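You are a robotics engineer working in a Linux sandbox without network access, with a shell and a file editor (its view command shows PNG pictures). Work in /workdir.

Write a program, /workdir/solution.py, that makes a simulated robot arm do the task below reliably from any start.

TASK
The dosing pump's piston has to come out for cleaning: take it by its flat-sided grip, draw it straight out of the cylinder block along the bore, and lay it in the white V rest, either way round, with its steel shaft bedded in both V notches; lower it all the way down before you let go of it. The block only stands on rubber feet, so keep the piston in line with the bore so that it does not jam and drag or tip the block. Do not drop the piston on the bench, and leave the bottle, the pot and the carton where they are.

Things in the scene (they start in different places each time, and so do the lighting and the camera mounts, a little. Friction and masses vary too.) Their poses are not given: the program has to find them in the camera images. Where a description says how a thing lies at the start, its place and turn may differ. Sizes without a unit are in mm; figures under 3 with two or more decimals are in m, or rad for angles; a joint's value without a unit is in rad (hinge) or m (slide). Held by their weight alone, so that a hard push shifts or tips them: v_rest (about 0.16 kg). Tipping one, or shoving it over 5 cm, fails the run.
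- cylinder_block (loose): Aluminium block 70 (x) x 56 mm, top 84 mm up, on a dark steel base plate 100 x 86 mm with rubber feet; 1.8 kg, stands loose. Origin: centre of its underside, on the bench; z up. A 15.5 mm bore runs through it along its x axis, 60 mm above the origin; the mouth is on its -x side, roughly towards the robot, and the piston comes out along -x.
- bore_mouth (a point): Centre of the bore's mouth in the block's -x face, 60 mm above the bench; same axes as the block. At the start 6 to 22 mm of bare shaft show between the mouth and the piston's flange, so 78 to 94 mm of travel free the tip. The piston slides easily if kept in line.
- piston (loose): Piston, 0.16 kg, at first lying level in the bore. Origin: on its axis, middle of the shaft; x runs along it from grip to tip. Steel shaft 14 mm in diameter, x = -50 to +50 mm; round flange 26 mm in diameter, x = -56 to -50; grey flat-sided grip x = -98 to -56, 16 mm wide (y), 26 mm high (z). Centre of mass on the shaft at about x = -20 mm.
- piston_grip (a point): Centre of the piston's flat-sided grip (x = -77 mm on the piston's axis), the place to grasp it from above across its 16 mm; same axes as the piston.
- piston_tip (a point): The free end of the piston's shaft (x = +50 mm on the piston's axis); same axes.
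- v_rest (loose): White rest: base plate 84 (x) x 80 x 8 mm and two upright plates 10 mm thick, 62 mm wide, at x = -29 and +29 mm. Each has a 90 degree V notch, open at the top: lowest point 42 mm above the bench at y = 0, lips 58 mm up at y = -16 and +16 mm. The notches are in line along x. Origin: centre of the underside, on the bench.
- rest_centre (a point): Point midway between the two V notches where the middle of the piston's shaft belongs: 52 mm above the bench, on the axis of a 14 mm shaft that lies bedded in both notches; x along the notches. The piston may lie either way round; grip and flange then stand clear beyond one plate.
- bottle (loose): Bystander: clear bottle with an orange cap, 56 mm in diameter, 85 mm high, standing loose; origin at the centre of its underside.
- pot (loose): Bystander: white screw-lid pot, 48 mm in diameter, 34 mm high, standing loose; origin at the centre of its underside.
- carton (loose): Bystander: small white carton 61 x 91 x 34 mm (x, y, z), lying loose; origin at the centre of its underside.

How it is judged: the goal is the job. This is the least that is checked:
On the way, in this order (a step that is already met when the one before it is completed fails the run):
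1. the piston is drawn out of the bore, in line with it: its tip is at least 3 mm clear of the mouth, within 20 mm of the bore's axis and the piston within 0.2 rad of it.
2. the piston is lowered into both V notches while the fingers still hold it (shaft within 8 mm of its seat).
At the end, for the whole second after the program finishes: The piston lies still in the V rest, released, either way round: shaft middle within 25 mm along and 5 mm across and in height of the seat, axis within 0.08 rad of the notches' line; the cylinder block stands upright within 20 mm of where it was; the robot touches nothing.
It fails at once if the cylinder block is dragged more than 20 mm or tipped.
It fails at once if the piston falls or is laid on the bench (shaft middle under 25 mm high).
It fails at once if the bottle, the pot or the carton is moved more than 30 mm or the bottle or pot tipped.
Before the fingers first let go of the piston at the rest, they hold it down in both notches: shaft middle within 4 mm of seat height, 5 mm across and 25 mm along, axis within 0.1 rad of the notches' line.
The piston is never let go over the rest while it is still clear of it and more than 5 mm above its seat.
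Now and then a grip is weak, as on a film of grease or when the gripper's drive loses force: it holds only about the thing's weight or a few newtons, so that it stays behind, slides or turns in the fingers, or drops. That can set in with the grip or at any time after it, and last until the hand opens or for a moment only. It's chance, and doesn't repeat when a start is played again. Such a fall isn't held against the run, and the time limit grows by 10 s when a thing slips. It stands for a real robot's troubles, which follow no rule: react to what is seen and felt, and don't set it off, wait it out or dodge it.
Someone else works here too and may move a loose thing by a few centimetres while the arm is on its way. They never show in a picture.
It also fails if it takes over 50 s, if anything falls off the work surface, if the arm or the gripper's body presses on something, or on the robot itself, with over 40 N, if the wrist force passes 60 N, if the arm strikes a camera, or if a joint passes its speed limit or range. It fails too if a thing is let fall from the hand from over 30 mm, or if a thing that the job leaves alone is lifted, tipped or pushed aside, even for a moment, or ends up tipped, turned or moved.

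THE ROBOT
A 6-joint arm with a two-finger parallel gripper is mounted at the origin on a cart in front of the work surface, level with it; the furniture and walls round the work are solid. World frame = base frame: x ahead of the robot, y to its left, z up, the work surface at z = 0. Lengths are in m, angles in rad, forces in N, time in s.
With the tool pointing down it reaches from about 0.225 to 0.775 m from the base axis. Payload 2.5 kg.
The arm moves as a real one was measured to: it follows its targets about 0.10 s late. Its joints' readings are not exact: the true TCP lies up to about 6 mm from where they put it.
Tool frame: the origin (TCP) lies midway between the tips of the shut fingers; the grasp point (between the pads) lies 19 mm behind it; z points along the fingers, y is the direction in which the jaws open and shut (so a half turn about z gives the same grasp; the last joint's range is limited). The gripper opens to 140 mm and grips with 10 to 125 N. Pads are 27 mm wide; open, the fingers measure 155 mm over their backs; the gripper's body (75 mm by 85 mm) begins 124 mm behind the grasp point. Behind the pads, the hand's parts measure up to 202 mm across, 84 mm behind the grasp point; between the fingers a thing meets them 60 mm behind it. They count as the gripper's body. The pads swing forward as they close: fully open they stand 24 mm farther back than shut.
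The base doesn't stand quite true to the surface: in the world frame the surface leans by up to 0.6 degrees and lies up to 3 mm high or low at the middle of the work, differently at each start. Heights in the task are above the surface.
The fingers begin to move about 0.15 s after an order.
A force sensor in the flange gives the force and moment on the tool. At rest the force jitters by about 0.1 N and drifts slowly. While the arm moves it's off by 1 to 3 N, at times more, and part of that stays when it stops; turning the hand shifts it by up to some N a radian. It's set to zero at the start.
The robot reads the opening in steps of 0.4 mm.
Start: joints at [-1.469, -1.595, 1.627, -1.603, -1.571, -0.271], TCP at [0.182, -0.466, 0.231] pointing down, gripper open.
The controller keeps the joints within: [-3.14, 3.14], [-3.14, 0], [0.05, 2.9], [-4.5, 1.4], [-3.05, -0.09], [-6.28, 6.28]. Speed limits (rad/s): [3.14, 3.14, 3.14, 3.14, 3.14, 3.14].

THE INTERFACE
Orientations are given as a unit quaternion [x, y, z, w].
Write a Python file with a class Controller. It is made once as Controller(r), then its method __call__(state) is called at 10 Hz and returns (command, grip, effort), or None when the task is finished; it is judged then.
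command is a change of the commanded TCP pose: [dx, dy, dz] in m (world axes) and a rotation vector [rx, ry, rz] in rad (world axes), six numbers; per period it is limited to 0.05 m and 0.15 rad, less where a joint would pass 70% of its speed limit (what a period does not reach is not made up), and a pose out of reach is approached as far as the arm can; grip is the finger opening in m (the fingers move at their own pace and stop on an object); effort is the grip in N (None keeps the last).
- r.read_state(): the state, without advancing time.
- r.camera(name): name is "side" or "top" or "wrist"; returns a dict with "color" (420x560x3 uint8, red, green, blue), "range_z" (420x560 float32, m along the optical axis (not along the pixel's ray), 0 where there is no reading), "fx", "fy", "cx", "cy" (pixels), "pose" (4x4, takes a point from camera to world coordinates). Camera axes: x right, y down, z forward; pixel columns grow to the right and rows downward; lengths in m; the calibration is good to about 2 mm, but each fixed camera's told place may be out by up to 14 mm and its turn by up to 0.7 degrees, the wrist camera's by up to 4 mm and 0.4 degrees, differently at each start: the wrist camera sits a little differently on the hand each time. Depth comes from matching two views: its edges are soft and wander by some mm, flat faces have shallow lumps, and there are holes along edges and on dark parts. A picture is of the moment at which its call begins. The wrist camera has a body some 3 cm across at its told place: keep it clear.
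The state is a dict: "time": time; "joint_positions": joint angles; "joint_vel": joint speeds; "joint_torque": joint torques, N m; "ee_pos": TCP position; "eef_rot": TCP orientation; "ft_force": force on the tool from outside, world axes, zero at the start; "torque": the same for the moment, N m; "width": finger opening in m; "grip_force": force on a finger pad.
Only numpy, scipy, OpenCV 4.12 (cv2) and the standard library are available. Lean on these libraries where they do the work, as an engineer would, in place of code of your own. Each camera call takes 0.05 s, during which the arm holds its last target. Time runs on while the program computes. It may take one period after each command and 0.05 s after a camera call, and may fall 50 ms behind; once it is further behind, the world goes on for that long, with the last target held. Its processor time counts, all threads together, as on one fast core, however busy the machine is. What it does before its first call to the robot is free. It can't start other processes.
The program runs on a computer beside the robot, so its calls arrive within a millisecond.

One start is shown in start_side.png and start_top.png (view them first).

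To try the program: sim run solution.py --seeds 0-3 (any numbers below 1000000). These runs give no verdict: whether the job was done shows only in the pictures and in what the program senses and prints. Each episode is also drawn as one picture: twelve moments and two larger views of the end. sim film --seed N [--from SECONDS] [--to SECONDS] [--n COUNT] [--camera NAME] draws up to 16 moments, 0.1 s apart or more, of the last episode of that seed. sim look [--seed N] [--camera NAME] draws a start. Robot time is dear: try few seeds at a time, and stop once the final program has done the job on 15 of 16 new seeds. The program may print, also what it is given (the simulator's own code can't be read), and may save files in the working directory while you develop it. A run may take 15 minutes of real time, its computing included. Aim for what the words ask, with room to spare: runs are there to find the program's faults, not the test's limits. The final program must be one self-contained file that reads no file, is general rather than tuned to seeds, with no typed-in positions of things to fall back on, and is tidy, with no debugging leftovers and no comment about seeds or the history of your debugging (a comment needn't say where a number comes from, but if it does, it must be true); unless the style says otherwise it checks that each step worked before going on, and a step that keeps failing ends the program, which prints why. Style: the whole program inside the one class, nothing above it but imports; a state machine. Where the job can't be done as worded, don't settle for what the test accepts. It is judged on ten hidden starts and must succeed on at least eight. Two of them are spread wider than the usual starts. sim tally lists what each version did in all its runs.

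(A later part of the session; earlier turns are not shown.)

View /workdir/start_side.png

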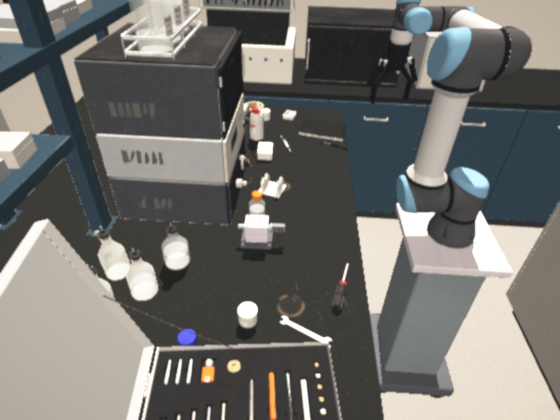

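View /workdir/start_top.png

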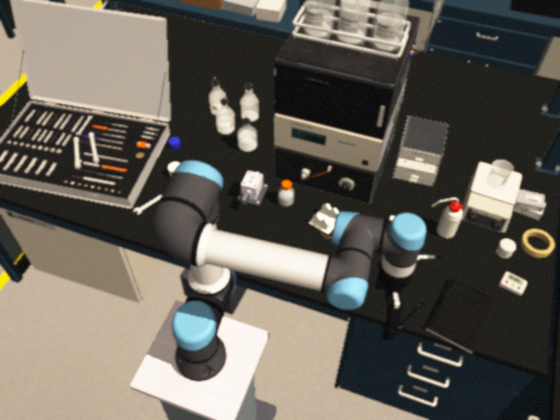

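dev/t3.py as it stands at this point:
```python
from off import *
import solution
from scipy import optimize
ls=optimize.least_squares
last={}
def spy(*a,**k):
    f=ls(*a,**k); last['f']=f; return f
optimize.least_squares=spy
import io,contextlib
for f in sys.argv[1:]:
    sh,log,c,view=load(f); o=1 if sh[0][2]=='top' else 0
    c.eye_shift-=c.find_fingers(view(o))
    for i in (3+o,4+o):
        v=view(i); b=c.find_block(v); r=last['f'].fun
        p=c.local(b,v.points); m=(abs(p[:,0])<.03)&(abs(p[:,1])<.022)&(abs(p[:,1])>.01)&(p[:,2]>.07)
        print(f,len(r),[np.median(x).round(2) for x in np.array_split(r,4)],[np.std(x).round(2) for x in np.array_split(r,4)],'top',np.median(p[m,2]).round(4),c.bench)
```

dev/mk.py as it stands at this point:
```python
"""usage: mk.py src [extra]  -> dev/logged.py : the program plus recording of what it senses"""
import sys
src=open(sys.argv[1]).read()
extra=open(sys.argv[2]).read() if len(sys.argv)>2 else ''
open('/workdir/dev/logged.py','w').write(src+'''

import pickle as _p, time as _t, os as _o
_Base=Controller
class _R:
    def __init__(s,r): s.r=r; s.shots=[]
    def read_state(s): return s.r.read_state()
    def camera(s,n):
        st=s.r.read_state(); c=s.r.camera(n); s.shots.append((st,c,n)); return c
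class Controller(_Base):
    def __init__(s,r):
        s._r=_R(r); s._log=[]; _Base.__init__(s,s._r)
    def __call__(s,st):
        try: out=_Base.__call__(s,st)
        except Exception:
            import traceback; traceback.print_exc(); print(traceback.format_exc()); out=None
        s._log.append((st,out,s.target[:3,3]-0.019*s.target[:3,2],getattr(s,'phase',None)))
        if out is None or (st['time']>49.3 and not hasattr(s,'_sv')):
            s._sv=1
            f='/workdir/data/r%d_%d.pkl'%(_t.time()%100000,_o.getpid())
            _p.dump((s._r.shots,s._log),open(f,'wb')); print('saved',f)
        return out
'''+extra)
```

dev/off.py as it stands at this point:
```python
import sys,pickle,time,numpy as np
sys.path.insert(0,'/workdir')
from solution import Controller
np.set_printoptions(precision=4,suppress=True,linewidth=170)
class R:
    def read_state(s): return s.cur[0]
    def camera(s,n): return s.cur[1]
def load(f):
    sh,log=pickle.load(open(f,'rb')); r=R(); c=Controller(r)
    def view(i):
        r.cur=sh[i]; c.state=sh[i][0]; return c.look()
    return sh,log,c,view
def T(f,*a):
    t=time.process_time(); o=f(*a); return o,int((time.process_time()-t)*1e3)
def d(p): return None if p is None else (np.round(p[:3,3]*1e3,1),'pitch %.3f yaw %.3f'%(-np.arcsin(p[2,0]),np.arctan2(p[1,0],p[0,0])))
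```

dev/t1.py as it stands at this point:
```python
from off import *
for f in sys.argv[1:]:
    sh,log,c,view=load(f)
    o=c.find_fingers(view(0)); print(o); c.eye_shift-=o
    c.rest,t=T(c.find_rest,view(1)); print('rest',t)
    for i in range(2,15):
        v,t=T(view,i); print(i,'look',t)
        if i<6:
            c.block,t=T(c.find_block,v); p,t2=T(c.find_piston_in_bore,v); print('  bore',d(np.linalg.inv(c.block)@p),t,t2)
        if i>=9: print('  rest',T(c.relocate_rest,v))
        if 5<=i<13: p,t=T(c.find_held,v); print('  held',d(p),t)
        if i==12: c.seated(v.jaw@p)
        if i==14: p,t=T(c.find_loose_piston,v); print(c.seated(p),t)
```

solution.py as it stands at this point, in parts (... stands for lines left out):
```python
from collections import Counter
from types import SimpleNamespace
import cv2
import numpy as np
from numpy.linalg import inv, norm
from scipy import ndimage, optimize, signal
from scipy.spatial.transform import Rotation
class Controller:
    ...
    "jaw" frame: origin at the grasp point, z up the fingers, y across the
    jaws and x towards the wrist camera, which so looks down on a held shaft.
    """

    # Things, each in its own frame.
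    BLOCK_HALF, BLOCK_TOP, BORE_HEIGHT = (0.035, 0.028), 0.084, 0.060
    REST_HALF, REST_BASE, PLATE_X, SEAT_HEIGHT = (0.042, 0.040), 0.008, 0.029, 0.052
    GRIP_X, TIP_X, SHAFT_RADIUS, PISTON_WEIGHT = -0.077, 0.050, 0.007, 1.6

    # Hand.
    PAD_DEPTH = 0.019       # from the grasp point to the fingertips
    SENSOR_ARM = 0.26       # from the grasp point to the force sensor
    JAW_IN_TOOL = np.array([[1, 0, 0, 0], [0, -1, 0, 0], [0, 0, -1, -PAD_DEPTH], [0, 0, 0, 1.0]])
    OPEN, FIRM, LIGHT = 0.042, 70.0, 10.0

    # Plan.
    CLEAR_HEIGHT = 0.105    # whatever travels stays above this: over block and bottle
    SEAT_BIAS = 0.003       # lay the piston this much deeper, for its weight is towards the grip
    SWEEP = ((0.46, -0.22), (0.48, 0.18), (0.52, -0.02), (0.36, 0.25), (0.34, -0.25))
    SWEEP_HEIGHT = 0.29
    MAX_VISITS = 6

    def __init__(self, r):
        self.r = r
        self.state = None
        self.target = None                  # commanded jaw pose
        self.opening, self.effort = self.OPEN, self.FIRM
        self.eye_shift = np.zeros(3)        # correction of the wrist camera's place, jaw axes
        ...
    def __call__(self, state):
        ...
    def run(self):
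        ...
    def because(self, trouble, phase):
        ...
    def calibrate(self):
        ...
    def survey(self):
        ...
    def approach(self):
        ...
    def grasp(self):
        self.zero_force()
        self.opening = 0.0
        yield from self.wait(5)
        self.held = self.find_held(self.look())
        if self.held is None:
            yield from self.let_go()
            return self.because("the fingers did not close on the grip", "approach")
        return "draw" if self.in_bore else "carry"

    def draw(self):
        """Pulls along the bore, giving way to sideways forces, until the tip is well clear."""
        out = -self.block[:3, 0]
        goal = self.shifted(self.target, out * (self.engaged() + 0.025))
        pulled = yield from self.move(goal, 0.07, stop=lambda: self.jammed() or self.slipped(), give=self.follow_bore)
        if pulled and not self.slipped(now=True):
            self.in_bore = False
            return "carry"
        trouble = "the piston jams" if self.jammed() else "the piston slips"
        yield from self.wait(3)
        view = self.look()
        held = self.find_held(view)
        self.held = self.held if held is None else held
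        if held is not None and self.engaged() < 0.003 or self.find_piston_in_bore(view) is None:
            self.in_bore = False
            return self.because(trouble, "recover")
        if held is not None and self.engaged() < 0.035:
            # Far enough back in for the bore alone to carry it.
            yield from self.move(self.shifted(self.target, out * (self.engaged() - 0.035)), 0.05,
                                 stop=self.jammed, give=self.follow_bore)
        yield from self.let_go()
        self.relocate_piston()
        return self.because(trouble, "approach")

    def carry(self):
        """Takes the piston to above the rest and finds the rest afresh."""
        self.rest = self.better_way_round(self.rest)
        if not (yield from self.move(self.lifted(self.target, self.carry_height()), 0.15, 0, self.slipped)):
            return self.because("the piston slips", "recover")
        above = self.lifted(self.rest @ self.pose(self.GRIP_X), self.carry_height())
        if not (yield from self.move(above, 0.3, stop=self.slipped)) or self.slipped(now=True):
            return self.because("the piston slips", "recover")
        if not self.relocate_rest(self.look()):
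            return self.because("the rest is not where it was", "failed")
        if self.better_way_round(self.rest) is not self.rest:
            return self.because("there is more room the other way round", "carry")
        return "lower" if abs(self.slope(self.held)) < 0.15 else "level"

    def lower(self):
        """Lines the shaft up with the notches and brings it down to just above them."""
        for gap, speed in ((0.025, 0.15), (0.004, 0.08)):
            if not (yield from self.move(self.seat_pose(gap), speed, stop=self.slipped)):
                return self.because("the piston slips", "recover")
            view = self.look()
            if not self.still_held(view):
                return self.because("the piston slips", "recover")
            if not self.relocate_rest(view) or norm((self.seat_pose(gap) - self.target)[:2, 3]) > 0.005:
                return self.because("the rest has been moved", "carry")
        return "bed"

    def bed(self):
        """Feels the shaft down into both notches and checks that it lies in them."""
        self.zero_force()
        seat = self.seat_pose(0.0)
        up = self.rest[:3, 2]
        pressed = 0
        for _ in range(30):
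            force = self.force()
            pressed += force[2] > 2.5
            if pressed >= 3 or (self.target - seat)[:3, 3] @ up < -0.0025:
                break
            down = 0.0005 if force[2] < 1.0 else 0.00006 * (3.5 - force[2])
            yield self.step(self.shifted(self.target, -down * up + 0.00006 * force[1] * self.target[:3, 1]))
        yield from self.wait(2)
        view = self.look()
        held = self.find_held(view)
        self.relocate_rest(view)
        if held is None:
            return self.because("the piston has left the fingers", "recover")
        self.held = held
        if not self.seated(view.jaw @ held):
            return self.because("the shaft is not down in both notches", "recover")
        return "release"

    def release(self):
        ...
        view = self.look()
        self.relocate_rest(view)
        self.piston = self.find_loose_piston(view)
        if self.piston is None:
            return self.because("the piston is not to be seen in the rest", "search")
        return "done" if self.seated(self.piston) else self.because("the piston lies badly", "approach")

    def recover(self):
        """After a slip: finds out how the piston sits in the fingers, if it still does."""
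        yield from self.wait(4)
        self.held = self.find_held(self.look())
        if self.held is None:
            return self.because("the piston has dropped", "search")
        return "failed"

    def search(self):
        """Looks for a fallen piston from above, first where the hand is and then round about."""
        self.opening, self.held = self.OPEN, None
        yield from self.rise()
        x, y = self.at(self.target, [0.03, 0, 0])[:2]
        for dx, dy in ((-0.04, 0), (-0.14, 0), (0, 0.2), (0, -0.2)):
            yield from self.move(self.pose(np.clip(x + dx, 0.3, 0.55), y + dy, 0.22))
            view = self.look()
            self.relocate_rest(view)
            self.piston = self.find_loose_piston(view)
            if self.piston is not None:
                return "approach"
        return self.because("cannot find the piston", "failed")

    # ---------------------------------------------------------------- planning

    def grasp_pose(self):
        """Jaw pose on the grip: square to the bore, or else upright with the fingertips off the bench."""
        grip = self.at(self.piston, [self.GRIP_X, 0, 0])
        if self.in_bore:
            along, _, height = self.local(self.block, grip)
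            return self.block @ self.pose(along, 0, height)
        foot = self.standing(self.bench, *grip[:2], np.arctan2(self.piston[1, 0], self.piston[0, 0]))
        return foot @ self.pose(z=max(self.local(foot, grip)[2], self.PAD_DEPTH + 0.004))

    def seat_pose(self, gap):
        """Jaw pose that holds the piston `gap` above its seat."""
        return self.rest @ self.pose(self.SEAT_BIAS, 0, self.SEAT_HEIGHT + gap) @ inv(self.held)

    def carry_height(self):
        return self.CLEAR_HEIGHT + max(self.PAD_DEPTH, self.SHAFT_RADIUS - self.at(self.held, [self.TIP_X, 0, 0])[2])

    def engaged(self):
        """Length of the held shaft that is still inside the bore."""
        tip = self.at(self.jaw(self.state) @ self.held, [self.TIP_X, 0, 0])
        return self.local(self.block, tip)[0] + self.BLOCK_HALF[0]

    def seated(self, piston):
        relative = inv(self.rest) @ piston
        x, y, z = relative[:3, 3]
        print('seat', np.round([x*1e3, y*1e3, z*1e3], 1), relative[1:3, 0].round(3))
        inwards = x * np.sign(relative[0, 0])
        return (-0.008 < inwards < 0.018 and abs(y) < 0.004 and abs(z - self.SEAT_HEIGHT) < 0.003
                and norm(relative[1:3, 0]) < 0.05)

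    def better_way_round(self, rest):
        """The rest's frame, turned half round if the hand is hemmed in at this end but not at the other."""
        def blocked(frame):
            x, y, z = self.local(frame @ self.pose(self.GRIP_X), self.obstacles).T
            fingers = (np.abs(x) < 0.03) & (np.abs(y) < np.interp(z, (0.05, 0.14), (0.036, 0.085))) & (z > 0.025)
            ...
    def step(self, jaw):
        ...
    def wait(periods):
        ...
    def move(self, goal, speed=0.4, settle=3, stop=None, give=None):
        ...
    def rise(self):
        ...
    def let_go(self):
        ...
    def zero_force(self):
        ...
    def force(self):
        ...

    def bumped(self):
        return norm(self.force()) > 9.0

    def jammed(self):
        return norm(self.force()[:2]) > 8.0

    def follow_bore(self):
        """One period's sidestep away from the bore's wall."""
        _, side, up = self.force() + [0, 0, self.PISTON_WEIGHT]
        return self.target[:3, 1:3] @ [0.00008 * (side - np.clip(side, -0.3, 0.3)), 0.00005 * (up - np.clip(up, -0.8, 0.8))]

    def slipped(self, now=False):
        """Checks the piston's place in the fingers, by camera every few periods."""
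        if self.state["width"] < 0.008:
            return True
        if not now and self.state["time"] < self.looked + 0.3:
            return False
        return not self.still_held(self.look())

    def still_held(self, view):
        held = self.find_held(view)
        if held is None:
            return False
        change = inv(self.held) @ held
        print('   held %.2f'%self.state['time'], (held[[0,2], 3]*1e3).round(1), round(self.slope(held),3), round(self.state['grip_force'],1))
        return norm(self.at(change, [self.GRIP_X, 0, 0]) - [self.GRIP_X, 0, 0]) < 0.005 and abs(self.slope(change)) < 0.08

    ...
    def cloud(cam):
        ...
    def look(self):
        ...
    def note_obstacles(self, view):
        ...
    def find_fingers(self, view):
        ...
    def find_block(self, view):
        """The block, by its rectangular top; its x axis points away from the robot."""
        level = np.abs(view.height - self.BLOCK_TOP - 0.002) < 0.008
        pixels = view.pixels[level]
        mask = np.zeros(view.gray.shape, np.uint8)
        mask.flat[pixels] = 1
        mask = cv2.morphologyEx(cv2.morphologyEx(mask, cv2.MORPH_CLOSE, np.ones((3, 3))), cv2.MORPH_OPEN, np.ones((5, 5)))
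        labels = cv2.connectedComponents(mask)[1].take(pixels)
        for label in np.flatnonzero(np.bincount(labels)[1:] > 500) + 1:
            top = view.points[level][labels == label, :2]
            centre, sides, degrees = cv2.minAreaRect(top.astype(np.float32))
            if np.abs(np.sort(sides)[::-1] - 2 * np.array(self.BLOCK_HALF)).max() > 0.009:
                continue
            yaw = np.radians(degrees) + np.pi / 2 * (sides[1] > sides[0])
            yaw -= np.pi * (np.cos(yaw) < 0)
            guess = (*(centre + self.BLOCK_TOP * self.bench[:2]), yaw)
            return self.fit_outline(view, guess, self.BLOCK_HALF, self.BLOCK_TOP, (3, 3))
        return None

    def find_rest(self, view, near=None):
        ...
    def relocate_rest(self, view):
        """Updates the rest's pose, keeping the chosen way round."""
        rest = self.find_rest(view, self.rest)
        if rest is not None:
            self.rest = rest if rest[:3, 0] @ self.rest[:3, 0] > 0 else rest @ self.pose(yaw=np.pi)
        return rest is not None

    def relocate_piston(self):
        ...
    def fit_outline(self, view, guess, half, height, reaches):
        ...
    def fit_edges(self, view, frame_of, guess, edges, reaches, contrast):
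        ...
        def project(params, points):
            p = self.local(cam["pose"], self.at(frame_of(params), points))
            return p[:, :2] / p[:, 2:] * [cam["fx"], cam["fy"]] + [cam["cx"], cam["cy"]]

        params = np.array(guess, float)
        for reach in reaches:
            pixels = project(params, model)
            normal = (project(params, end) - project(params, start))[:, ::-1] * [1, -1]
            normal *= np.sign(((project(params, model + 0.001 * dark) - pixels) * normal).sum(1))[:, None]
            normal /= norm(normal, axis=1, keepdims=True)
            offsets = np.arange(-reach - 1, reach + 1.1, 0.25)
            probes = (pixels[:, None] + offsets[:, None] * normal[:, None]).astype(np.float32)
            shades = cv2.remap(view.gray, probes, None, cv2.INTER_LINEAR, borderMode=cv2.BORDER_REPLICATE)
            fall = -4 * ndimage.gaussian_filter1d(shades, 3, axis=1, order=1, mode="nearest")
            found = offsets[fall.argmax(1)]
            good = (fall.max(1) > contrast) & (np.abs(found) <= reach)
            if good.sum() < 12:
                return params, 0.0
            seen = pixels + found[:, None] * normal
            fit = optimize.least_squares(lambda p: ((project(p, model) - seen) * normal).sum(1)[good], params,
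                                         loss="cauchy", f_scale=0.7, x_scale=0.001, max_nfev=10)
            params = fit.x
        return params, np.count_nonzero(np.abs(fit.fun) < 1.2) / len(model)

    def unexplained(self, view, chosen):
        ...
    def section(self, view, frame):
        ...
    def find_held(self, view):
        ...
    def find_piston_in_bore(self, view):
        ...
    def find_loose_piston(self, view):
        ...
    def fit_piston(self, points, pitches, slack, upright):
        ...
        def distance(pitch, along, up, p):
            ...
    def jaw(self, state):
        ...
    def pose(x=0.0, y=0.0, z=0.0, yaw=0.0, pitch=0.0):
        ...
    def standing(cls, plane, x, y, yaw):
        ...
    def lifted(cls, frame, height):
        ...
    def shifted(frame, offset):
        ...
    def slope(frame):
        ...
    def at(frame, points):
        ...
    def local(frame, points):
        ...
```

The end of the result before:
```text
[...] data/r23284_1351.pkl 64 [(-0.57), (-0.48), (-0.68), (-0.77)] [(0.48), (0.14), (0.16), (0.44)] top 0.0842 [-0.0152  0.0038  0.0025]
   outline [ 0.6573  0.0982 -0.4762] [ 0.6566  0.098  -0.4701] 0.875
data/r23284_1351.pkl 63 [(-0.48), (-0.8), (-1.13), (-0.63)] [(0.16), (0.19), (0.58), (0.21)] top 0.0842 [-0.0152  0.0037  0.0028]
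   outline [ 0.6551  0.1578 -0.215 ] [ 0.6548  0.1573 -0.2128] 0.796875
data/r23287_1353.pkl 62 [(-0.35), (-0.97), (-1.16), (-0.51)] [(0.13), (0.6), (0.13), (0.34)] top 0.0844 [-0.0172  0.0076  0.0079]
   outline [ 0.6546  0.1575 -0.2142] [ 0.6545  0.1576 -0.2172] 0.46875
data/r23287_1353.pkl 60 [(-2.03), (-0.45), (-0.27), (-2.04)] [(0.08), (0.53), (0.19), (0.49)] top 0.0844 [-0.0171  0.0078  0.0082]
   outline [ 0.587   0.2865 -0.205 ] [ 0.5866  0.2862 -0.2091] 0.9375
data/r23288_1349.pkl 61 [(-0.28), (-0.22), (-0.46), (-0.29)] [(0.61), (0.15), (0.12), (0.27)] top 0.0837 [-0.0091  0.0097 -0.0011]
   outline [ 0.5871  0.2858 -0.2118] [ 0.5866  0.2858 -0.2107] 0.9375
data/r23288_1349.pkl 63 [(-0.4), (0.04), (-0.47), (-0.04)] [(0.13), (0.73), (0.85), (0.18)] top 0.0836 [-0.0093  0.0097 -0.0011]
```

```bash
cd /workdir; python3 - <<'E'
s=open('solution.py').read()
def rep(a,b):
    global s
    assert s.count(a)==1,a
    s=s.replace(a,b)
def between(a,b,new):
    global s
    i=s.index(a); j=s.index(b,i); s=s[:i]+new+s[j:]
between("    def draw(self):","    def bed(self):",'''    def draw(self):
        """Pulls along the bore, giving way to sideways forces, until the tip is well clear."""
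        out = -self.block[:3, 0]
        goal = self.shifted(self.target, out * (self.engaged() + 0.025))
        pulled = yield from self.move(goal, 0.08, stop=lambda: self.jammed() or self.slipped(), give=self.follow_bore)
        trouble = "the piston jams" if self.jammed() else "the piston slips"
        if not pulled:
            yield from self.wait(3)
        view = self.look()
        held = self.update_held(view)
        if held and (self.engaged() < 0.002 or self.slope(self.held) > 0.2):
            self.in_bore = False
            if self.engaged() > -0.015:
                yield from self.move(self.shifted(self.target, out * 0.02), 0.08)
            return "carry" if pulled else self.because(trouble, "carry")
        if not held and self.find_piston_in_bore(view) is None:
            self.in_bore = False
            return self.because("the piston has dropped", "search")
        if held and self.engaged() < 0.035:
            # Far enough back in for the bore alone to carry it while the fingers take a new grip.
            yield from self.move(self.shifted(self.target, out * (self.engaged() - 0.035)), 0.05,
                                 stop=self.jammed, give=self.follow_bore)
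        yield from self.let_go()
        self.relocate_piston()
        return self.because(trouble, "approach")

    def carry(self):
        """Lifts the piston clear, however it hangs, takes it over the rest and finds the rest afresh."""
        self.effort = self.FIRM
        for _ in range(4):
            if self.target[2, 3] > self.carry_height() - 0.005:
                break
            yield from self.move(self.lifted(self.target, self.carry_height()), 0.15, settle=2)
            if not self.update_held(self.look()):
                return self.because("the piston has dropped", "search")
        self.rest = self.better_way_round(self.rest)
        above = self.lifted(self.rest @ self.pose(self.GRIP_X), self.carry_height())
        if not (yield from self.move(above, 0.3, stop=self.slipped)):
            return self.because("the piston slips", "recover")
        view = self.look()
        if not self.still_held(view):
            return self.because("the piston slips", "recover")
        self.update_held(view)
        if not self.relocate_rest(view):
            return self.because("the rest is not where it was", "failed")
        self.note_obstacles(view)
        if self.better_way_round(self.rest) is not self.rest:
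            return self.because("there is more room the other way round", "carry")
        return "lower" if abs(self.slope(self.held)) < self.MAX_TILT else "prop"

    def lower(self):
        """Lines the shaft up with the notches and brings it down to just above them."""
        for gap, speed in ((0.025, 0.15), (0.004, 0.08)):
            if not (yield from self.move(self.seat_pose(gap), speed, stop=self.slipped)):
                return self.because("the piston slips", "recover")
            view = self.look()
            if not self.update_held(view) or abs(self.slope(inv(self.rest) @ view.jaw @ self.held)) > 0.03:
                return self.because("the piston slips", "recover")
            if not self.relocate_rest(view) or norm((self.seat_pose(gap) - self.target)[:2, 3]) > 0.005:
                return self.because("the rest has been moved", "carry")
        yield from self.move(self.seat_pose(0.003), 0.03, settle=2)
        return "bed"

''')
between("    def recover(self):","    def search(self):",'''    def recover(self):
        """After a slip: finds out how the piston now sits in the fingers, if it still does."""
        yield from self.wait(4)
        view = self.look()
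        if not self.update_held(view):
            return self.because("the piston has dropped", "search")
        self.relocate_rest(view)
        piston = inv(self.rest) @ view.jaw @ self.held
        x, y, z = self.local(piston, self.FULCRUM)
        in_far_notch = 0.01 < x < self.TIP_X - 0.005 and abs(y) < 0.004 and abs(z + 0.01) < 0.005
        return "pivot" if in_far_notch and abs(piston[1, 0]) < 0.05 and self.slope(piston) > 0 else "carry"

    def prop(self):
        """The piston has turned in the fingers: brings its dipping shaft to the far notch."""
        tilt = np.clip(1.4 - self.slope(self.held), 0.0, self.MAX_TILT)
        upright = self.rest @ self.pose(pitch=-tilt)
        upright[:3, 3] = self.target[:3, 3]
        yield from self.move(upright, settle=2)
        for gap, overhead in ((0.010, True), (0.010, False), (0.005, False)):
            if not self.update_held(self.look()):
                return self.because("the piston has dropped", "search")
            goal = self.propped_pose(self.dip(), gap)
            self.zero_force()
            if not (yield from self.move(self.lifted(goal, self.target[2, 3]) if overhead else goal, 0.12,
                                         stop=lambda: self.force()[2] > 4.0)):
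                return self.because("the tip met something", "carry")
        return "pivot"

    def pivot(self):
        """Swings the hand down about the far notch, so that the piston turns level in the fingers."""
        self.zero_force()
        dip = self.dip()
        if not (yield from self.move(self.propped_pose(max(dip - 0.05, 0.03), 0.0), 0.015,
                                     stop=lambda: norm(self.force()[1:]) > 2.0 or self.pitching())):
            self.effort = self.LIGHT
            yield from self.wait(2)
        for _ in range(10):
            view = self.look()
            if not self.update_held(view):
                return self.because("the piston has dropped", "search")
            before = self.rest
            self.relocate_rest(view)
            if norm((self.rest - before)[:3, 3]) > 0.002:
                self.effort = self.LIGHT
            if self.dip() < 0.06:
                return "bed"
            self.zero_force()
            if not (yield from self.move(self.propped_pose(max(self.dip() - 0.25, 0.03), 0.0), 0.06, 2,
                                         lambda: self.effort == self.FIRM and self.force()[2] > 3.0 or self.bumped())):
                self.effort = self.LIGHT
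        return self.because("the piston will not turn level", "carry")

''')
rep("""    def carry_height(self):""",'''    def propped_pose(self, dip, gap):
        """Jaw pose, turned as it is now, in which the shaft dips across the far notch `gap` off it."""
        off_axis = self.SHAFT_RADIUS * np.hypot(1, np.cos(dip)) + gap
        piston = self.rest @ self.pose(*self.FULCRUM, pitch=dip) @ self.pose(self.SEAT_BIAS - self.FULCRUM[0], 0, off_axis)
        return self.shifted(self.target, (piston @ inv(self.held) - self.target)[:3, 3])

    def dip(self):
        """Slope of the held piston against the line of the notches."""
        return self.slope(inv(self.rest) @ self.jaw(self.state) @ self.held)

    def carry_height(self):''')
rep("""    GRIP_X, TIP_X,""","""    FULCRUM = (0.034, 0.0, 0.042)       # outer end of the far notch's bottom
    GRIP_X, TIP_X,""")
rep("    MAX_VISITS = 6\n","    MAX_TILT = 0.25         # a piston that sits more askew in the fingers is pivoted level on the rest\n    MAX_VISITS = 6\n")
rep("""    def follow_bore(self):""",'''    def pitching(self):
        return abs((self.state["torque"] - self.tare[1]) @ self.target[:3, 1]) > 0.4

    def follow_bore(self):''')
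rep("""        if self.state["width"] < 0.008:
            return True
""","""        if self.state["width"] < 0.008 or self.in_bore and self.state["grip_force"] < 0.3 * self.effort:
            return True
""")
rep("    def slipped(self, now=False):","    def slipped(self):")
rep("""        if not now and self.state["time"] < self.looked + 0.3:
            return False
        return not self.still_held(self.look())
""","""        return self.state["time"] > self.looked + 0.25 and not self.still_held(self.look())

    def update_held(self, view):
        held = self.find_held(view)
        if held is not None:
            self.held = held
            print('   HELD %.2f'%self.state['time'], self.phase, (self.at(held,[-.077,0,0])[[0,2]]*1e3).round(1), round(self.slope(held),3), round(self.state['grip_force'],1))
        return held is not None
""")
rep("abs(self.slope(change)) < 0.08","abs(self.slope(change)) < 0.06")
rep("""        held = self.find_held(view)
        self.relocate_rest(view)
        if held is None:
            return self.because("the piston has left the fingers", "recover")
        self.held = held
        if not self.seated(view.jaw @ held):""","""        self.relocate_rest(view)
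        if not self.update_held(view):
            return self.because("the piston has left the fingers", "search")
        if not self.seated(view.jaw @ self.held):""")
rep("@ up < -0.0025","@ up < -0.002")
rep("""        self.held = self.find_held(self.look())
        if self.held is None:
            yield from self.let_go()""","""        if not self.update_held(self.look()):
            yield from self.let_go()""")
rep("""        rest = self.find_rest(view, self.rest)
""","""        rest = self.find_rest(view, self.rest)
        if rest is None:
            last = (*self.rest[:2, 3], np.arctan2(self.rest[1, 0], self.rest[0, 0]))
            rest = self.fit_outline(view, last, self.REST_HALF, self.REST_BASE, (12, 5, 3))
""")
rep("""            fit = optimize.least_squares(lambda p: ((project(p, model) - seen) * normal).sum(1)[good], params,
                                         loss="cauchy", f_scale=0.7, x_scale=0.001, max_nfev=10)
            params = fit.x
        return params, np.count_nonzero(np.abs(fit.fun) < 1.2) / len(model)
""","""
            def misses(p):
                # The last parameter is the bloom of bright into dark, in pixels.
                return np.r_[((project(p[:-1], model) - seen) * normal).sum(1)[good] + p[-1], p[-1]]

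            fit = optimize.least_squares(misses, [*params, 0.7], loss="cauchy", f_scale=0.7, x_scale="jac", max_nfev=10)
            params = fit.x[:-1]
        return params, np.count_nonzero(np.abs(fit.fun[:-1]) < 1.2) / len(model)
""")
rep("self.BLOCK_TOP, (3, 3))","self.BLOCK_TOP, (4, 3))")
open('solution.py','w').write(s)
E
python3 dev/t3.py data/r*.pkl | grep outline
cat > dev/emu_t.py <<'E'
    def grasp(s):
        nxt=yield from _Base.grasp(s)
        for w in (14,15,15.4,15.6,15.8,16,16.2):
            s.opening=w/1e3
            yield from s.wait(4); print('W',w,s.state['width'],s.state['grip_force'])
        s.opening=0;s.effort=3
        yield from s.wait(4); print('E',s.state['width'],s.state['grip_force'])
        s.effort=70
        yield from s.wait(4)
        return nxt
E
python3 dev/mk.py solution.py dev/emu_t.py; sim run dev/logged.py --seeds 9 > out.txt; grep -v -e '   held' -e '   loose' out.txt
```

```text
seed 9: ran (9.1 s)
  peaks (forces smoothed over 0.04 s; joint_speed as a share of its limit): {'wrist_N': 1.51, 'joint_speed': 0.12}
  printed:
    1.3 s, calibrate: the fingertips are not clear in the picture
    2.6 s, calibrate: the fingertips are not clear in the picture
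    3.9 s, calibrate: the fingertips are not clear in the picture
    5.2 s, calibrate: the fingertips are not clear in the picture
    6.5 s, calibrate: the fingertips are not clear in the picture
    7.8 s, calibrate: the fingertips are not clear in the picture
    7.8 s, calibrate: 'calibrate' keeps failing: the fingertips are not clear in the picture
    Gave up: 'calibrate' keeps failing: the fingertips are not clear in the picture.
    saved /workdir/data/r23571_1564.pkl
seed 9 drawn, picture: /workdir/pics/film_9_9.png
1 run
Traceback (most recent call last):
  File "/workdir/dev/t3.py", line 12, in <module>
    c.eye_shift-=c.find_fingers(view(o))
numpy._core._exceptions._UFuncOutputCastingError: Cannot cast ufunc 'subtract' output from dtype('O') to dtype('float64') with casting rule 'same_kind'
```

```bash
cd /workdir; cat > dev/t4.py <<'E'
from off import *
from scipy import optimize
ls=optimize.least_squares
def spy(*a,**k):
    f=ls(*a,**k); print('    ',f.x,f.nfev,len(f.fun),(abs(f.fun)<1.2).sum()); return f
optimize.least_squares=spy
for f in sys.argv[1:]:
    sh,log,c,view=load(f); o=1 if sh[0][2]=='top' else 0
    print(f,c.find_fingers(view(o)))
E
python3 dev/t4.py data/r*.pkl
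```

```text
     [-0.0004 -0.0005  0.9679] 10 65 9
     [-0.0008 -0.0012  1.061 ] 10 65 28
     [-0.0008 -0.0012  0.7   ] 10 55 31
data/r22590_1178.pkl None
     [-0.0013  0.001   1.7936] 4 65 39
     [-0.0013  0.001   0.7   ] 10 65 32
     [-0.0013  0.001   0.7   ] 10 65 32
data/r22593_1179.pkl None
     [-0.0001 -0.0007  0.6055] 7 65 64
     [-0.0001 -0.0007  0.5713] 5 65 65
     [-0.0001 -0.0007  0.5785] 5 65 65
data/r23279_1348.pkl [-0.0001 -0.0007  0.    ]
     [0.  0.  0.7] 10 65 17
     [0.  0.  0.7] 10 65 17
     [0.  0.  0.7] 10 65 17
data/r23284_1351.pkl None
     [-0.0005 -0.0015  1.0284] 10 65 62
     [-0.0008 -0.0018  0.9769] 7 65 65
     [-0.0008 -0.0018  0.9858] 5 65 65
data/r23287_1353.pkl [-0.0008 -0.0018  0.    ]
     [0.  0.  0.7] 10 65 2
     [0.  0.  0.7] 10 65 2
     [0.  0.  0.7] 10 38 2
data/r23288_1349.pkl None
     [0.  0.  0.7] 10 65 24
     [0.  0.  0.7] 10 64 27
     [0.  0.  0.7] 10 33 27
data/r23571_1564.pkl None
```

```bash
cd /workdir; python3 - <<'E'
s=open('solution.py').read()
s=s.replace("""[*params, 0.7], loss="cauchy", f_scale=0.7, x_scale="jac", max_nfev=10)""","""[*params, 0.7], loss="soft_l1", f_scale=0.5,
                                         x_scale=[0.001] * len(params) + [1], max_nfev=15)""")
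open('solution.py','w').write(s)
E
python3 dev/t4.py data/r*.pkl; python3 dev/t3.py data/r2[23][25][789]*.pkl | grep outline;  OMP_NUM_THREADS=1 python3 dev/t1.py data/r22590*.pkl | tail -32
```

```text
     [-0.0029 -0.0015  0.335 ] 10 65 61
     [-0.0029 -0.0015  0.3176] 6 65 65
     [-0.0028 -0.0015  0.3243] 6 65 65
data/r22590_1178.pkl [-0.0028 -0.0015  0.    ]
     [-0.0021  0.0022  0.2662] 10 65 61
     [-0.0019  0.0021  0.2594] 7 65 65
     [-0.0019  0.0021  0.2542] 5 65 65
data/r22593_1179.pkl [-0.0019  0.0021  0.    ]
     [-0.0001 -0.0007  0.5893] 5 65 64
     [-0.0001 -0.0007  0.5773] 4 65 65
     [-0.0001 -0.0007  0.575 ] 4 65 65
data/r23279_1348.pkl [-0.0001 -0.0007  0.    ]
     [ 0.0015 -0.0006 -0.0441] 9 65 63
     [ 0.0015 -0.0006 -0.0398] 7 65 65
     [ 0.0015 -0.0006 -0.04  ] 7 65 65
data/r23284_1351.pkl [ 0.0015 -0.0006  0.    ]
     [-0.0008 -0.0018  1.0171] 6 65 62
     [-0.0007 -0.0018  1.0067] 4 65 65
     [-0.0007 -0.0018  0.9865] 5 65 65
data/r23287_1353.pkl [-0.0007 -0.0018  0.    ]
     [ 0.0029 -0.0018  0.2421] 11 65 60
     [ 0.0031 -0.0018  0.1842] 6 65 65
     [ 0.003  -0.0018  0.1785] 6 65 65
data/r23288_1349.pkl [ 0.003  -0.0018  0.    ]
     [-0.0003 -0.0025  0.1638] 8 65 54
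     [-0.0001 -0.0025  0.189 ] 8 65 64
     [-0.0002 -0.0025  0.1873] 7 65 64
data/r23571_1564.pkl [-0.0002 -0.0025  0.    ]
   outline [ 0.5576  0.0308 -0.7768] [ 0.5573  0.0309 -0.7732] 0.96875
   outline [ 0.5575  0.031  -0.7714] [ 0.5571  0.0309 -0.7695] 0.890625
   outline [0.5723 0.2692 0.7801] [0.5723 0.2689 0.7844] 0.984375
   outline [0.5722 0.2686 0.7841] [0.5725 0.2685 0.7845] 0.96875
   outline [0.5829 0.3238 0.5211] [0.5825 0.3238 0.5259] 0.96875
   outline [0.5833 0.3233 0.5361] [0.5827 0.3231 0.5273] 0.9375
   outline [ 0.6565  0.099  -0.4545] [ 0.6565  0.0986 -0.467 ] 0.984375
   outline [ 0.6572  0.0982 -0.4762] [ 0.6566  0.0982 -0.4674] 0.984375
   outline [ 0.6544  0.1576 -0.215 ] [ 0.654   0.1574 -0.2156] 0.9375
   outline [ 0.654   0.1573 -0.2142] [ 0.6541  0.157  -0.2164] 0.9375
   outline [ 0.5869  0.2866 -0.205 ] [ 0.5865  0.2863 -0.2101] 0.9375
   outline [ 0.587   0.2858 -0.2118] [ 0.5865  0.2858 -0.2103] 0.9375
  held (array([75.9,  0. , -3.6]), 'pitch 0.004 yaw 0.000') 23
8 look 10
  held (array([76. ,  0. , -3.5]), 'pitch 0.002 yaw 0.000') 26
9 look 9
   outline [ 0.6136 -0.2032  0.1047] [ 0.6125 -0.2021  0.0795] 0.8125
  rest (True, 81)
  held (array([75.7,  0. , -3.5]), 'pitch 0.004 yaw 0.000') 24
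10 look 10
   outline [ 0.6116 -0.2025  0.1047] [ 0.6119 -0.2025  0.0768] 0.890625
  rest (True, 110)
  held (array([75.7,  0. , -3.5]), 'pitch 0.004 yaw 0.000') 34
11 look 7
   outline [ 0.613  -0.2021  0.1047] [ 0.6121 -0.2026  0.0775] 0.84375
  rest (True, 124)
  held (array([75.9,  0. , -3.5]), 'pitch 0.002 yaw 0.000') 30
12 look 12
   outline [ 0.6135 -0.203   0.1047] [ 0.6121 -0.2025  0.0779] 0.84375
  rest (True, 139)
  held (array([75.9,  0. , -3.1]), 'pitch -0.003 yaw 0.000') 34
seat [ 2.  -0.1 51.5] [-0.001  0.003]
13 look 15
   outline [ 0.6131 -0.2048  0.1047] [ 0.6122 -0.2025  0.0778] 0.859375
  rest (True, 112)
14 look 7
   outline [ 0.6132 -0.2017  0.1047] [ 0.6122 -0.2025  0.0761] 0.90625
  rest (True, 112)
   loose [ 0.591 -0.204  0.075] True 0.9468302658486708
   loose [ 0.591 -0.204  0.075] False 0.7361963190184049
   loose [ 0.591 -0.204 -3.067] True 0.7350597609561753
   loose [ 0.591 -0.204 -3.067] False 0.6852589641434262
seat [ 1.4 -0.4 51.3] [-0.001 -0.004]
True 48
Traceback (most recent call last):
  File "/workdir/dev/t3.py", line 15, in <module>
    p=c.local(b,v.points); m=(abs(p[:,0])<.03)&(abs(p[:,1])<.022)&(abs(p[:,1])>.01)&(p[:,2]>.07)
  File "/workdir/solution.py", line 743, in local
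    return (points - frame[:3, 3]) @ frame[:3, :3]
                     ~~~~~^^^^^^^
TypeError: 'NoneType' object is not subscriptable
```

```bash
cd /workdir; rm data/r23571*; python3 dev/mk.py solution.py dev/emu_t.py; sim run dev/logged.py --seeds 9 > out.txt; grep -v -e '   held' -e '   loose' out.txt
```

```text
seed 9: ran (23.68 s, 0.58 s of it while the program computed)
  peaks (forces smoothed over 0.04 s; joint_speed as a share of its limit): {'wrist_N': 3.94, 'joint_speed': 0.26}; upsets: ['v_rest was moved 22 mm at 16.0 s']
  printed:
       outline [ 0.5627 -0.241   0.    ] [ 5.629e-01 -2.402e-01  3.000e-04] 1.0
       outline [ 0.614   0.0211 -0.1623] [ 0.613   0.0208 -0.1516] 1.0
       outline [ 0.6149  0.0177 -0.1571] [ 0.6148  0.0178 -0.1538] 0.96875
       outline [ 0.6144  0.0178 -0.1621] [ 0.6144  0.0175 -0.1531] 0.96875
       HELD 7.04 grasp [ 0.4 -0.3] 0.0 70.0
    W 14 0.014364000000000002 45.39305806159973
    W 15 0.015120000000000001 22.824412286281586
    W 15.4 0.015498000000000001 13.714525401592255
    W 15.6 0.015498000000000001 9.145137369632721
    W 15.8 0.015876 4.557739421725273
    W 16 0.015876 0.1502491137944162
    W 16.2 0.016254 0.0
    E 0.015498000000000001 11.536605209112167
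       HELD 13.69 draw [ 0.3 -0.3] 0.005 73.3
       HELD 14.74 carry [ 0.  -0.4] 0.005 73.3
       HELD 16.99 carry [ 0.1 -0.4] 0.006 73.3
       outline [ 0.543  -0.2536  0.    ] [ 0.5427 -0.2523  0.0032] 0.875
       HELD 18.04 lower [-0.3 -0.4] 0.006 73.3
       outline [ 0.5431 -0.2529  0.    ] [ 0.5423 -0.2521  0.0029] 0.859375
       HELD 19.08 lower [ 0.3 -0.4] 0.006 73.3
       outline [ 0.5433 -0.2501  0.    ] [ 0.5424 -0.2522  0.0035] 0.8125
       outline [ 0.5414 -0.2501  0.    ] [ 0.5424 -0.2521  0.0034] 0.8125
       HELD 20.83 bed [ 0.2 -0.4] 0.002 73.7
    seat [ 2.9 -0.1 51.5] [0.    0.005]
       outline [ 0.544  -0.2526  0.    ] [ 0.5424 -0.2519  0.0019] 0.90625
    seat [ 2.6  0.3 51.2] [ 0.001 -0.005]
    The piston lies in the rest.
    saved /workdir/data/r23696_1666.pkl
seed 9 drawn, picture: /workdir/pics/film_10_9.png
1 run
```

```bash
cd /workdir; cat > dev/emu.sh <<'E'
#!/bin/bash
# emu.sh name seed phase delay padN duration : test harness imitating a weak grip
cat > dev/x_$1.py <<F

_Logged=Controller
class Controller(_Logged):
    _t0=None;_on=False;_over=False
    def __call__(s,st):
        if s._on: st=dict(st,grip_force=s.effort if st['width']>.008 else 0)
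        out=_Logged.__call__(s,st)
        if out is None: return None
        if s._t0 is None and s.phase=='$3': s._t0=st['time']+$4
        if s._t0 is not None and not s._over and st['time']>=s._t0:
            if not s._on: print('EMU on',st['time'])
            s._on=True
            if out[1]>.02 or st['time']>s._t0+$6-.001: s._on=False;s._over=True;print('EMU off',st['time'])
            else: out=(out[0],(16.006-$5/22.8)/1e3,out[2])
        return out
F
python3 dev/mk.py solution.py dev/x_$1.py; cp dev/logged.py dev/e_$1.py
(sim run dev/e_$1.py --seeds $2 > out_$1.txt 2>&1) &
E
chmod +x dev/emu.sh; (source dev/emu.sh A 7 draw 0 2.4 99; source dev/emu.sh B 8 carry 2.0 2.0 0.5;  source dev/emu.sh C 10 carry 1.8 -20 99; wait); for n in A B C; do echo == $n; grep -v -e '   held' -e outline out_$n.txt; done
```

```text
== A
seed 7: stopped at 30.51 s: the program stopped with an error, or used up its computing time (30.51 s, 0.41 s of it while the program computed)
  peaks (forces smoothed over 0.04 s; joint_speed as a share of its limit): {'wrist_N': 3.5, 'joint_speed': 0.36}
  printed:
    Traceback (most recent call last):
      File "/workdir/dev/e_A.py", line 772, in __call__
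        out=_Logged.__call__(s,st)
      File "/workdir/dev/e_A.py", line 764, in __call__
        _p.dump((s._r.shots,s._log),open(f,'wb')); print('saved',f)
        ~~~~~~~^^^^^^^^^^^^^^^^^^^^^^^^^^^^^^^^^^
    OSError: [Errno 27] File too large
       HELD 8.30 grasp [-0.  -0.4] -0.001 70.1
    EMU on 8.3
       HELD 10.85 draw [-1.7 -2.3] 0.429 70.0
    10.8 s, draw: the piston slips
       HELD 12.30 carry [-1.5 -2.4] 0.43 70.0
       HELD 16.00 carry [-1.9 -2.2] 0.432 70.0
    16.0 s, carry: there is more room the other way round
       HELD 21.71 carry [-2.2 -2.1] 0.43 70.0
       HELD 22.36 prop [-1.7 -2.3] 0.432 70.0
       HELD 22.91 prop [-1.7 -2.4] 0.43 70.0
       HELD 24.46 prop [-1.9 -2.3] 0.429 70.0
       HELD 26.41 pivot [-1.5 -2.4] 0.378 70.0
       HELD 26.96 pivot [-1.6 -2.1] 0.288 70.0
       HELD 29.01 bed [-1.4 -1.9] 0.22 70.0
    seat [ 2.9 -0.1 52.6] [0.    0.028]
    EMU off 29.0083
       loose [ 0.488 -0.245 -0.175] True 0.7015503875968992
       loose [ 0.488 -0.245 -0.175] False 0.6511627906976745
       loose [ 0.488 -0.245  2.967] True 0.8903846153846153
       loose [ 0.488 -0.245  2.967] False 0.6846153846153846
    seat [ 2.9  1.8 51.2] [ 0.003 -0.005]
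    The piston lies in the rest.
seed 7 drawn, picture: /workdir/pics/film_11_7.png
1 run
== B
seed 8: stopped at 49.38 s: the program stopped with an error, or used up its computing time (49.38 s, 0.47 s of it while the program computed)
  peaks (forces smoothed over 0.04 s; joint_speed as a share of its limit): {'wrist_N': 5.89, 'joint_speed': 0.54}; upsets: ['v_rest was moved 16 mm at 25.4 s']
  printed:
    Traceback (most recent call last):
      File "/workdir/dev/e_B.py", line 772, in __call__
        out=_Logged.__call__(s,st)
      File "/workdir/dev/e_B.py", line 764, in __call__
        _p.dump((s._r.shots,s._log),open(f,'wb')); print('saved',f)
        ~~~~~~~^^^^^^^^^^^^^^^^^^^^^^^^^^^^^^^^^^
    OSError: [Errno 27] File too large
       HELD 8.22 grasp [ 0.6 -0.2] 0.0 70.0
       HELD 11.38 draw [ 0.8 -0.3] 0.004 69.6
       HELD 12.32 carry [ 1.  -0.3] 0.004 69.6
    EMU on 13.375
    13.9 s, carry: the piston slips
    EMU off 13.875
       HELD 14.28 recover [-6.6 -6.7] 1.22 68.4
       HELD 15.72 carry [-6.7 -6.6] 1.221 68.3
       HELD 17.23 carry [-6.7 -6.8] 1.219 68.3
    17.2 s, carry: there is more room the other way round
       HELD 22.82 carry [-6.8 -6.8] 1.217 68.3
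       HELD 23.38 prop [-6.8 -6.6] 1.218 68.3
       HELD 24.73 prop [-6.8 -6.7] 1.217 68.3
       HELD 26.27 prop [-6.6 -6.7] 1.224 68.3
       HELD 28.32 pivot [-6.7 -6.7] 1.22 68.3
       HELD 29.18 pivot [-7.  -6.6] 1.215 68.3
       HELD 29.62 pivot [-6.7 -6.6] 1.214 68.3
       HELD 30.07 pivot [-6.6 -6.4] 1.215 68.3
       HELD 30.52 pivot [-6.9 -6.7] 1.212 68.3
       HELD 31.68 pivot [-6.4 -9.7] 1.2 12.4
       HELD 32.23 pivot [-6.5 -9.7] 1.194 12.4
       HELD 32.67 pivot [-6.2 -9.9] 1.202 12.4
       HELD 33.12 pivot [-6.4 -9.8] 1.197 12.4
       HELD 33.58 pivot [ -6.4 -10. ] 1.199 12.4
    34.1 s, pivot: the piston will not turn level
       HELD 35.50 carry [ -6.6 -10.2] 1.195 72.8
       HELD 36.20 carry [ -6.4 -10.1] 1.199 72.8
       HELD 36.83 prop [ -6.6 -10.5] 1.198 73.0
       HELD 37.77 prop [ -6.3 -10.1] 1.199 73.0
       HELD 39.33 prop [ -6.3 -10.4] 1.2 73.0
       HELD 41.38 pivot [ -6.6 -10.2] 1.194 73.0
       HELD 42.42 pivot [ -6.4 -10.1] 1.197 73.0
       HELD 42.88 pivot [ -6.2 -10.2] 1.206 73.0
       HELD 43.33 pivot [ -6.4 -10.2] 1.201 73.0
       HELD 43.77 pivot [ -6.5 -10.1] 1.193 73.0
       HELD 44.23 pivot [ -6.4 -10.3] 1.198 73.0
       HELD 44.67 pivot [ -6.8 -10.4] 1.189 73.0
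       HELD 45.12 pivot [ -6.5 -10.1] 1.195 73.0
       HELD 45.58 pivot [ -6.5 -10.2] 1.199 73.0
       HELD 46.02 pivot [ -6.5 -10.3] 1.191 73.0
    46.5 s, pivot: the piston will not turn level
       HELD 47.88 carry [ -6.5 -10.1] 1.2 73.0
       HELD 48.58 carry [ -6.4 -10.1] 1.197 72.8
       HELD 49.12 prop [ -6.4 -10.2] 1.198 73.0
seed 8 drawn, picture: /workdir/pics/film_12_8.png
1 run
== C
seed 10: ran (38.13 s, 0.73 s of it while the program computed)
  peaks (forces smoothed over 0.04 s; joint_speed as a share of its limit): {'wrist_N': 4.51, 'joint_speed': 0.3}
  printed:
       HELD 8.34 grasp [-0.  -0.2] -0.001 70.2
       HELD 11.24 draw [ 0.3 -0.3] 0.004 69.8
       HELD 12.29 carry [-0.1 -0.2] 0.007 69.8
    EMU on 13.1417
    13.8 s, carry: the piston slips
    14.2 s, recover: the piston has dropped
    EMU off 14.2417
       loose [0.376 0.292 1.309] True 0.37551020408163266
       loose [0.376 0.292 1.309] False 0.4
       loose [ 0.376  0.292 -1.832] True 0.5030425963488844
       loose [ 0.376  0.292 -1.832] False 0.48073022312373226
       loose [0.502 0.01  0.14 ] True 0.8296943231441049
       loose [0.502 0.01  0.14 ] False 0.8624454148471615
       loose [ 0.502  0.01  -3.001] True 0.7286995515695067
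       loose [ 0.502  0.01  -3.001] False 0.8026905829596412
       loose [0.502 0.009 0.149] True 0.796078431372549
       loose [0.502 0.009 0.149] False 0.8960784313725491
       loose [ 0.502  0.009 -2.992] True 0.724609375
       loose [ 0.502  0.009 -2.992] False 0.833984375
       loose [0.502 0.009 0.151] True 0.814
       loose [0.502 0.009 0.151] False 0.888
       loose [ 0.502  0.009 -2.991] True 0.7564870259481038
       loose [ 0.502  0.009 -2.991] False 0.8303393213572854
    17.9 s, approach: the piston is not where it was
       loose [0.374 0.283 1.271] True 0.4180672268907563
       loose [0.374 0.283 1.271] False 0.43907563025210083
       loose [ 0.374  0.283 -1.871] True 0.5222929936305732
       loose [ 0.374  0.283 -1.871] False 0.46709129511677283
       loose [0.502 0.01  0.152] True 0.7868131868131868
       loose [0.502 0.01  0.152] False 0.865934065934066
       loose [ 0.502  0.01  -2.989] True 0.7190265486725663
       loose [ 0.502  0.01  -2.989] False 0.8053097345132744
       loose [0.502 0.009 0.143] True 0.8147448015122873
       loose [0.502 0.009 0.143] False 0.8676748582230623
       loose [ 0.502  0.009 -2.999] True 0.7664092664092664
       loose [ 0.502  0.009 -2.999] False 0.832046332046332
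    22.2 s, approach: the piston is not where it was
       loose [0.375 0.284 1.275] True 0.4704641350210971
       loose [0.375 0.284 1.275] False 0.47890295358649787
       loose [ 0.375  0.284 -1.866] True 0.5541666666666667
       loose [ 0.375  0.284 -1.866] False 0.4979166666666667
       loose [0.501 0.01  0.15 ] True 0.8068669527896996
       loose [0.501 0.01  0.15 ] False 0.8583690987124464
       loose [ 0.501  0.01  -2.992] True 0.7331887201735358
       loose [ 0.501  0.01  -2.992] False 0.8199566160520607
       loose [0.502 0.009 0.147] True 0.8217636022514071
       loose [0.502 0.009 0.147] False 0.8461538461538461
       loose [ 0.502  0.009 -2.995] True 0.7771428571428571
       loose [ 0.502  0.009 -2.995] False 0.7980952380952381
    26.4 s, approach: the piston is not where it was
       loose [0.375 0.283 1.282] True 0.45857418111753373
       loose [0.375 0.283 1.282] False 0.4508670520231214
       loose [ 0.375  0.283 -1.859] True 0.5355086372360844
       loose [ 0.375  0.283 -1.859] False 0.4990403071017274
       loose [0.502 0.01  0.149] True 0.7901785714285714
       loose [0.502 0.01  0.149] False 0.8526785714285714
       loose [ 0.502  0.01  -2.993] True 0.722707423580786
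       loose [ 0.502  0.01  -2.993] False 0.7991266375545851
       loose [0.502 0.009 0.149] True 0.8365758754863813
       loose [0.502 0.009 0.149] False 0.9007782101167315
       loose [ 0.502  0.009 -2.993] True 0.7861386138613862
       loose [ 0.502  0.009 -2.993] False 0.8554455445544554
    30.5 s, approach: the piston is not where it was
       loose [0.374 0.283 1.276] True 0.4516765285996055
       loose [0.374 0.283 1.276] False 0.4358974358974359
       loose [ 0.374  0.283 -1.865] True 0.5226824457593688
       loose [ 0.374  0.283 -1.865] False 0.47534516765285995
       loose [0.501 0.01  0.146] True 0.782608695652174
       loose [0.501 0.01  0.146] False 0.8630434782608696
       loose [ 0.501  0.01  -2.996] True 0.7386609071274298
       loose [ 0.501  0.01  -2.996] False 0.8034557235421166
       loose [0.502 0.009 0.15 ] True 0.8217054263565892
       loose [0.502 0.009 0.15 ] False 0.8856589147286822
       loose [ 0.502  0.009 -2.992] True 0.7606177606177607
       loose [ 0.502  0.009 -2.992] False 0.8378378378378378
    34.7 s, approach: the piston is not where it was
       loose [0.374 0.284 1.277] True 0.463855421686747
       loose [0.374 0.284 1.277] False 0.4578313253012048
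       loose [ 0.374  0.284 -1.865] True 0.5315682281059063
       loose [ 0.374  0.284 -1.865] False 0.4847250509164969
       loose [0.501 0.01  0.15 ] True 0.8099352051835853
       loose [0.501 0.01  0.15 ] False 0.838012958963283
       loose [ 0.501  0.01  -2.991] True 0.6989247311827957
       loose [ 0.501  0.01  -2.991] False 0.8021505376344086
    36.6 s, approach: 'approach' keeps failing: the piston is not where it was
    Gave up: 'approach' keeps failing: the piston is not where it was.
    saved /workdir/data/r23854_1729.pkl
seed 10 drawn, picture: /workdir/pics/film_13_10.png
1 run
```

```bash
cd /workdir; sim film --seed 8 --from 22 --to 35 --n 12 --camera wrist; grep outline out_B.txt | head -20
```

View /workdir/pics/film_12_8.png

```text
picture: /workdir/pics/part_0_8.png
       outline [ 0.4411 -0.2927 -0.3142] [ 0.4399 -0.2935 -0.2476] 0.890625
       outline [0.5896 0.151  0.0681] [0.5888 0.1494 0.0686] 0.921875
       outline [0.5887 0.1497 0.08  ] [0.5885 0.1492 0.0678] 0.96875
       outline [0.5887 0.1496 0.0663] [0.5885 0.1492 0.0668] 0.9375
       outline [ 0.4439 -0.279  -0.2094] [ 0.4435 -0.2823 -0.238 ] 0.359375
       outline [ 0.4399 -0.2929 -0.2094] [ 0.4399 -0.292  -0.2458] 1.0
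       outline [ 0.4394 -0.2954 -0.2094] [ 0.4394 -0.2931 -0.2452] 0.96875
       outline [ 0.4394 -0.2931  2.8964] [ 0.4457 -0.2876  2.9489] 0.0
       outline [ 0.4394 -0.2931  2.8964] [ 0.4425 -0.2892  2.8149] 0.15625
       outline [ 0.4394 -0.2931  2.8964] [ 0.4432 -0.2896  2.8175] 0.125
       outline [ 0.4394 -0.2931  2.8964] [ 0.443  -0.2885  2.819 ] 0.171875
       outline [ 0.4672 -0.285   0.    ] [ 0.4704 -0.2879  0.0704] 0.625
       outline [ 0.4704 -0.2879 -3.0711] [ 0.4755 -0.2778 -3.2896] 0.375
       outline [ 0.4755 -0.2778  2.9937] [ 0.4743 -0.274   2.9416] 0.375
       outline [ 0.4743 -0.274   2.9417] [ 0.4767 -0.2743  2.9273] 0.40625
       outline [ 0.4767 -0.2743  2.9274] [ 0.4796 -0.274   2.9077] 0.40625
       outline [ 0.4796 -0.274   2.9077] [ 0.4824 -0.2742  2.9045] 0.421875
       outline [ 0.5132 -0.2834 -0.2094] [ 0.5135 -0.2816 -0.2396] 0.9375
       outline [ 0.5135 -0.2816  2.902 ] [ 0.5177 -0.2826  2.8898] 0.640625
       outline [ 0.5177 -0.2826  2.8898] [ 0.5228 -0.2842  2.8738] 0.375
```

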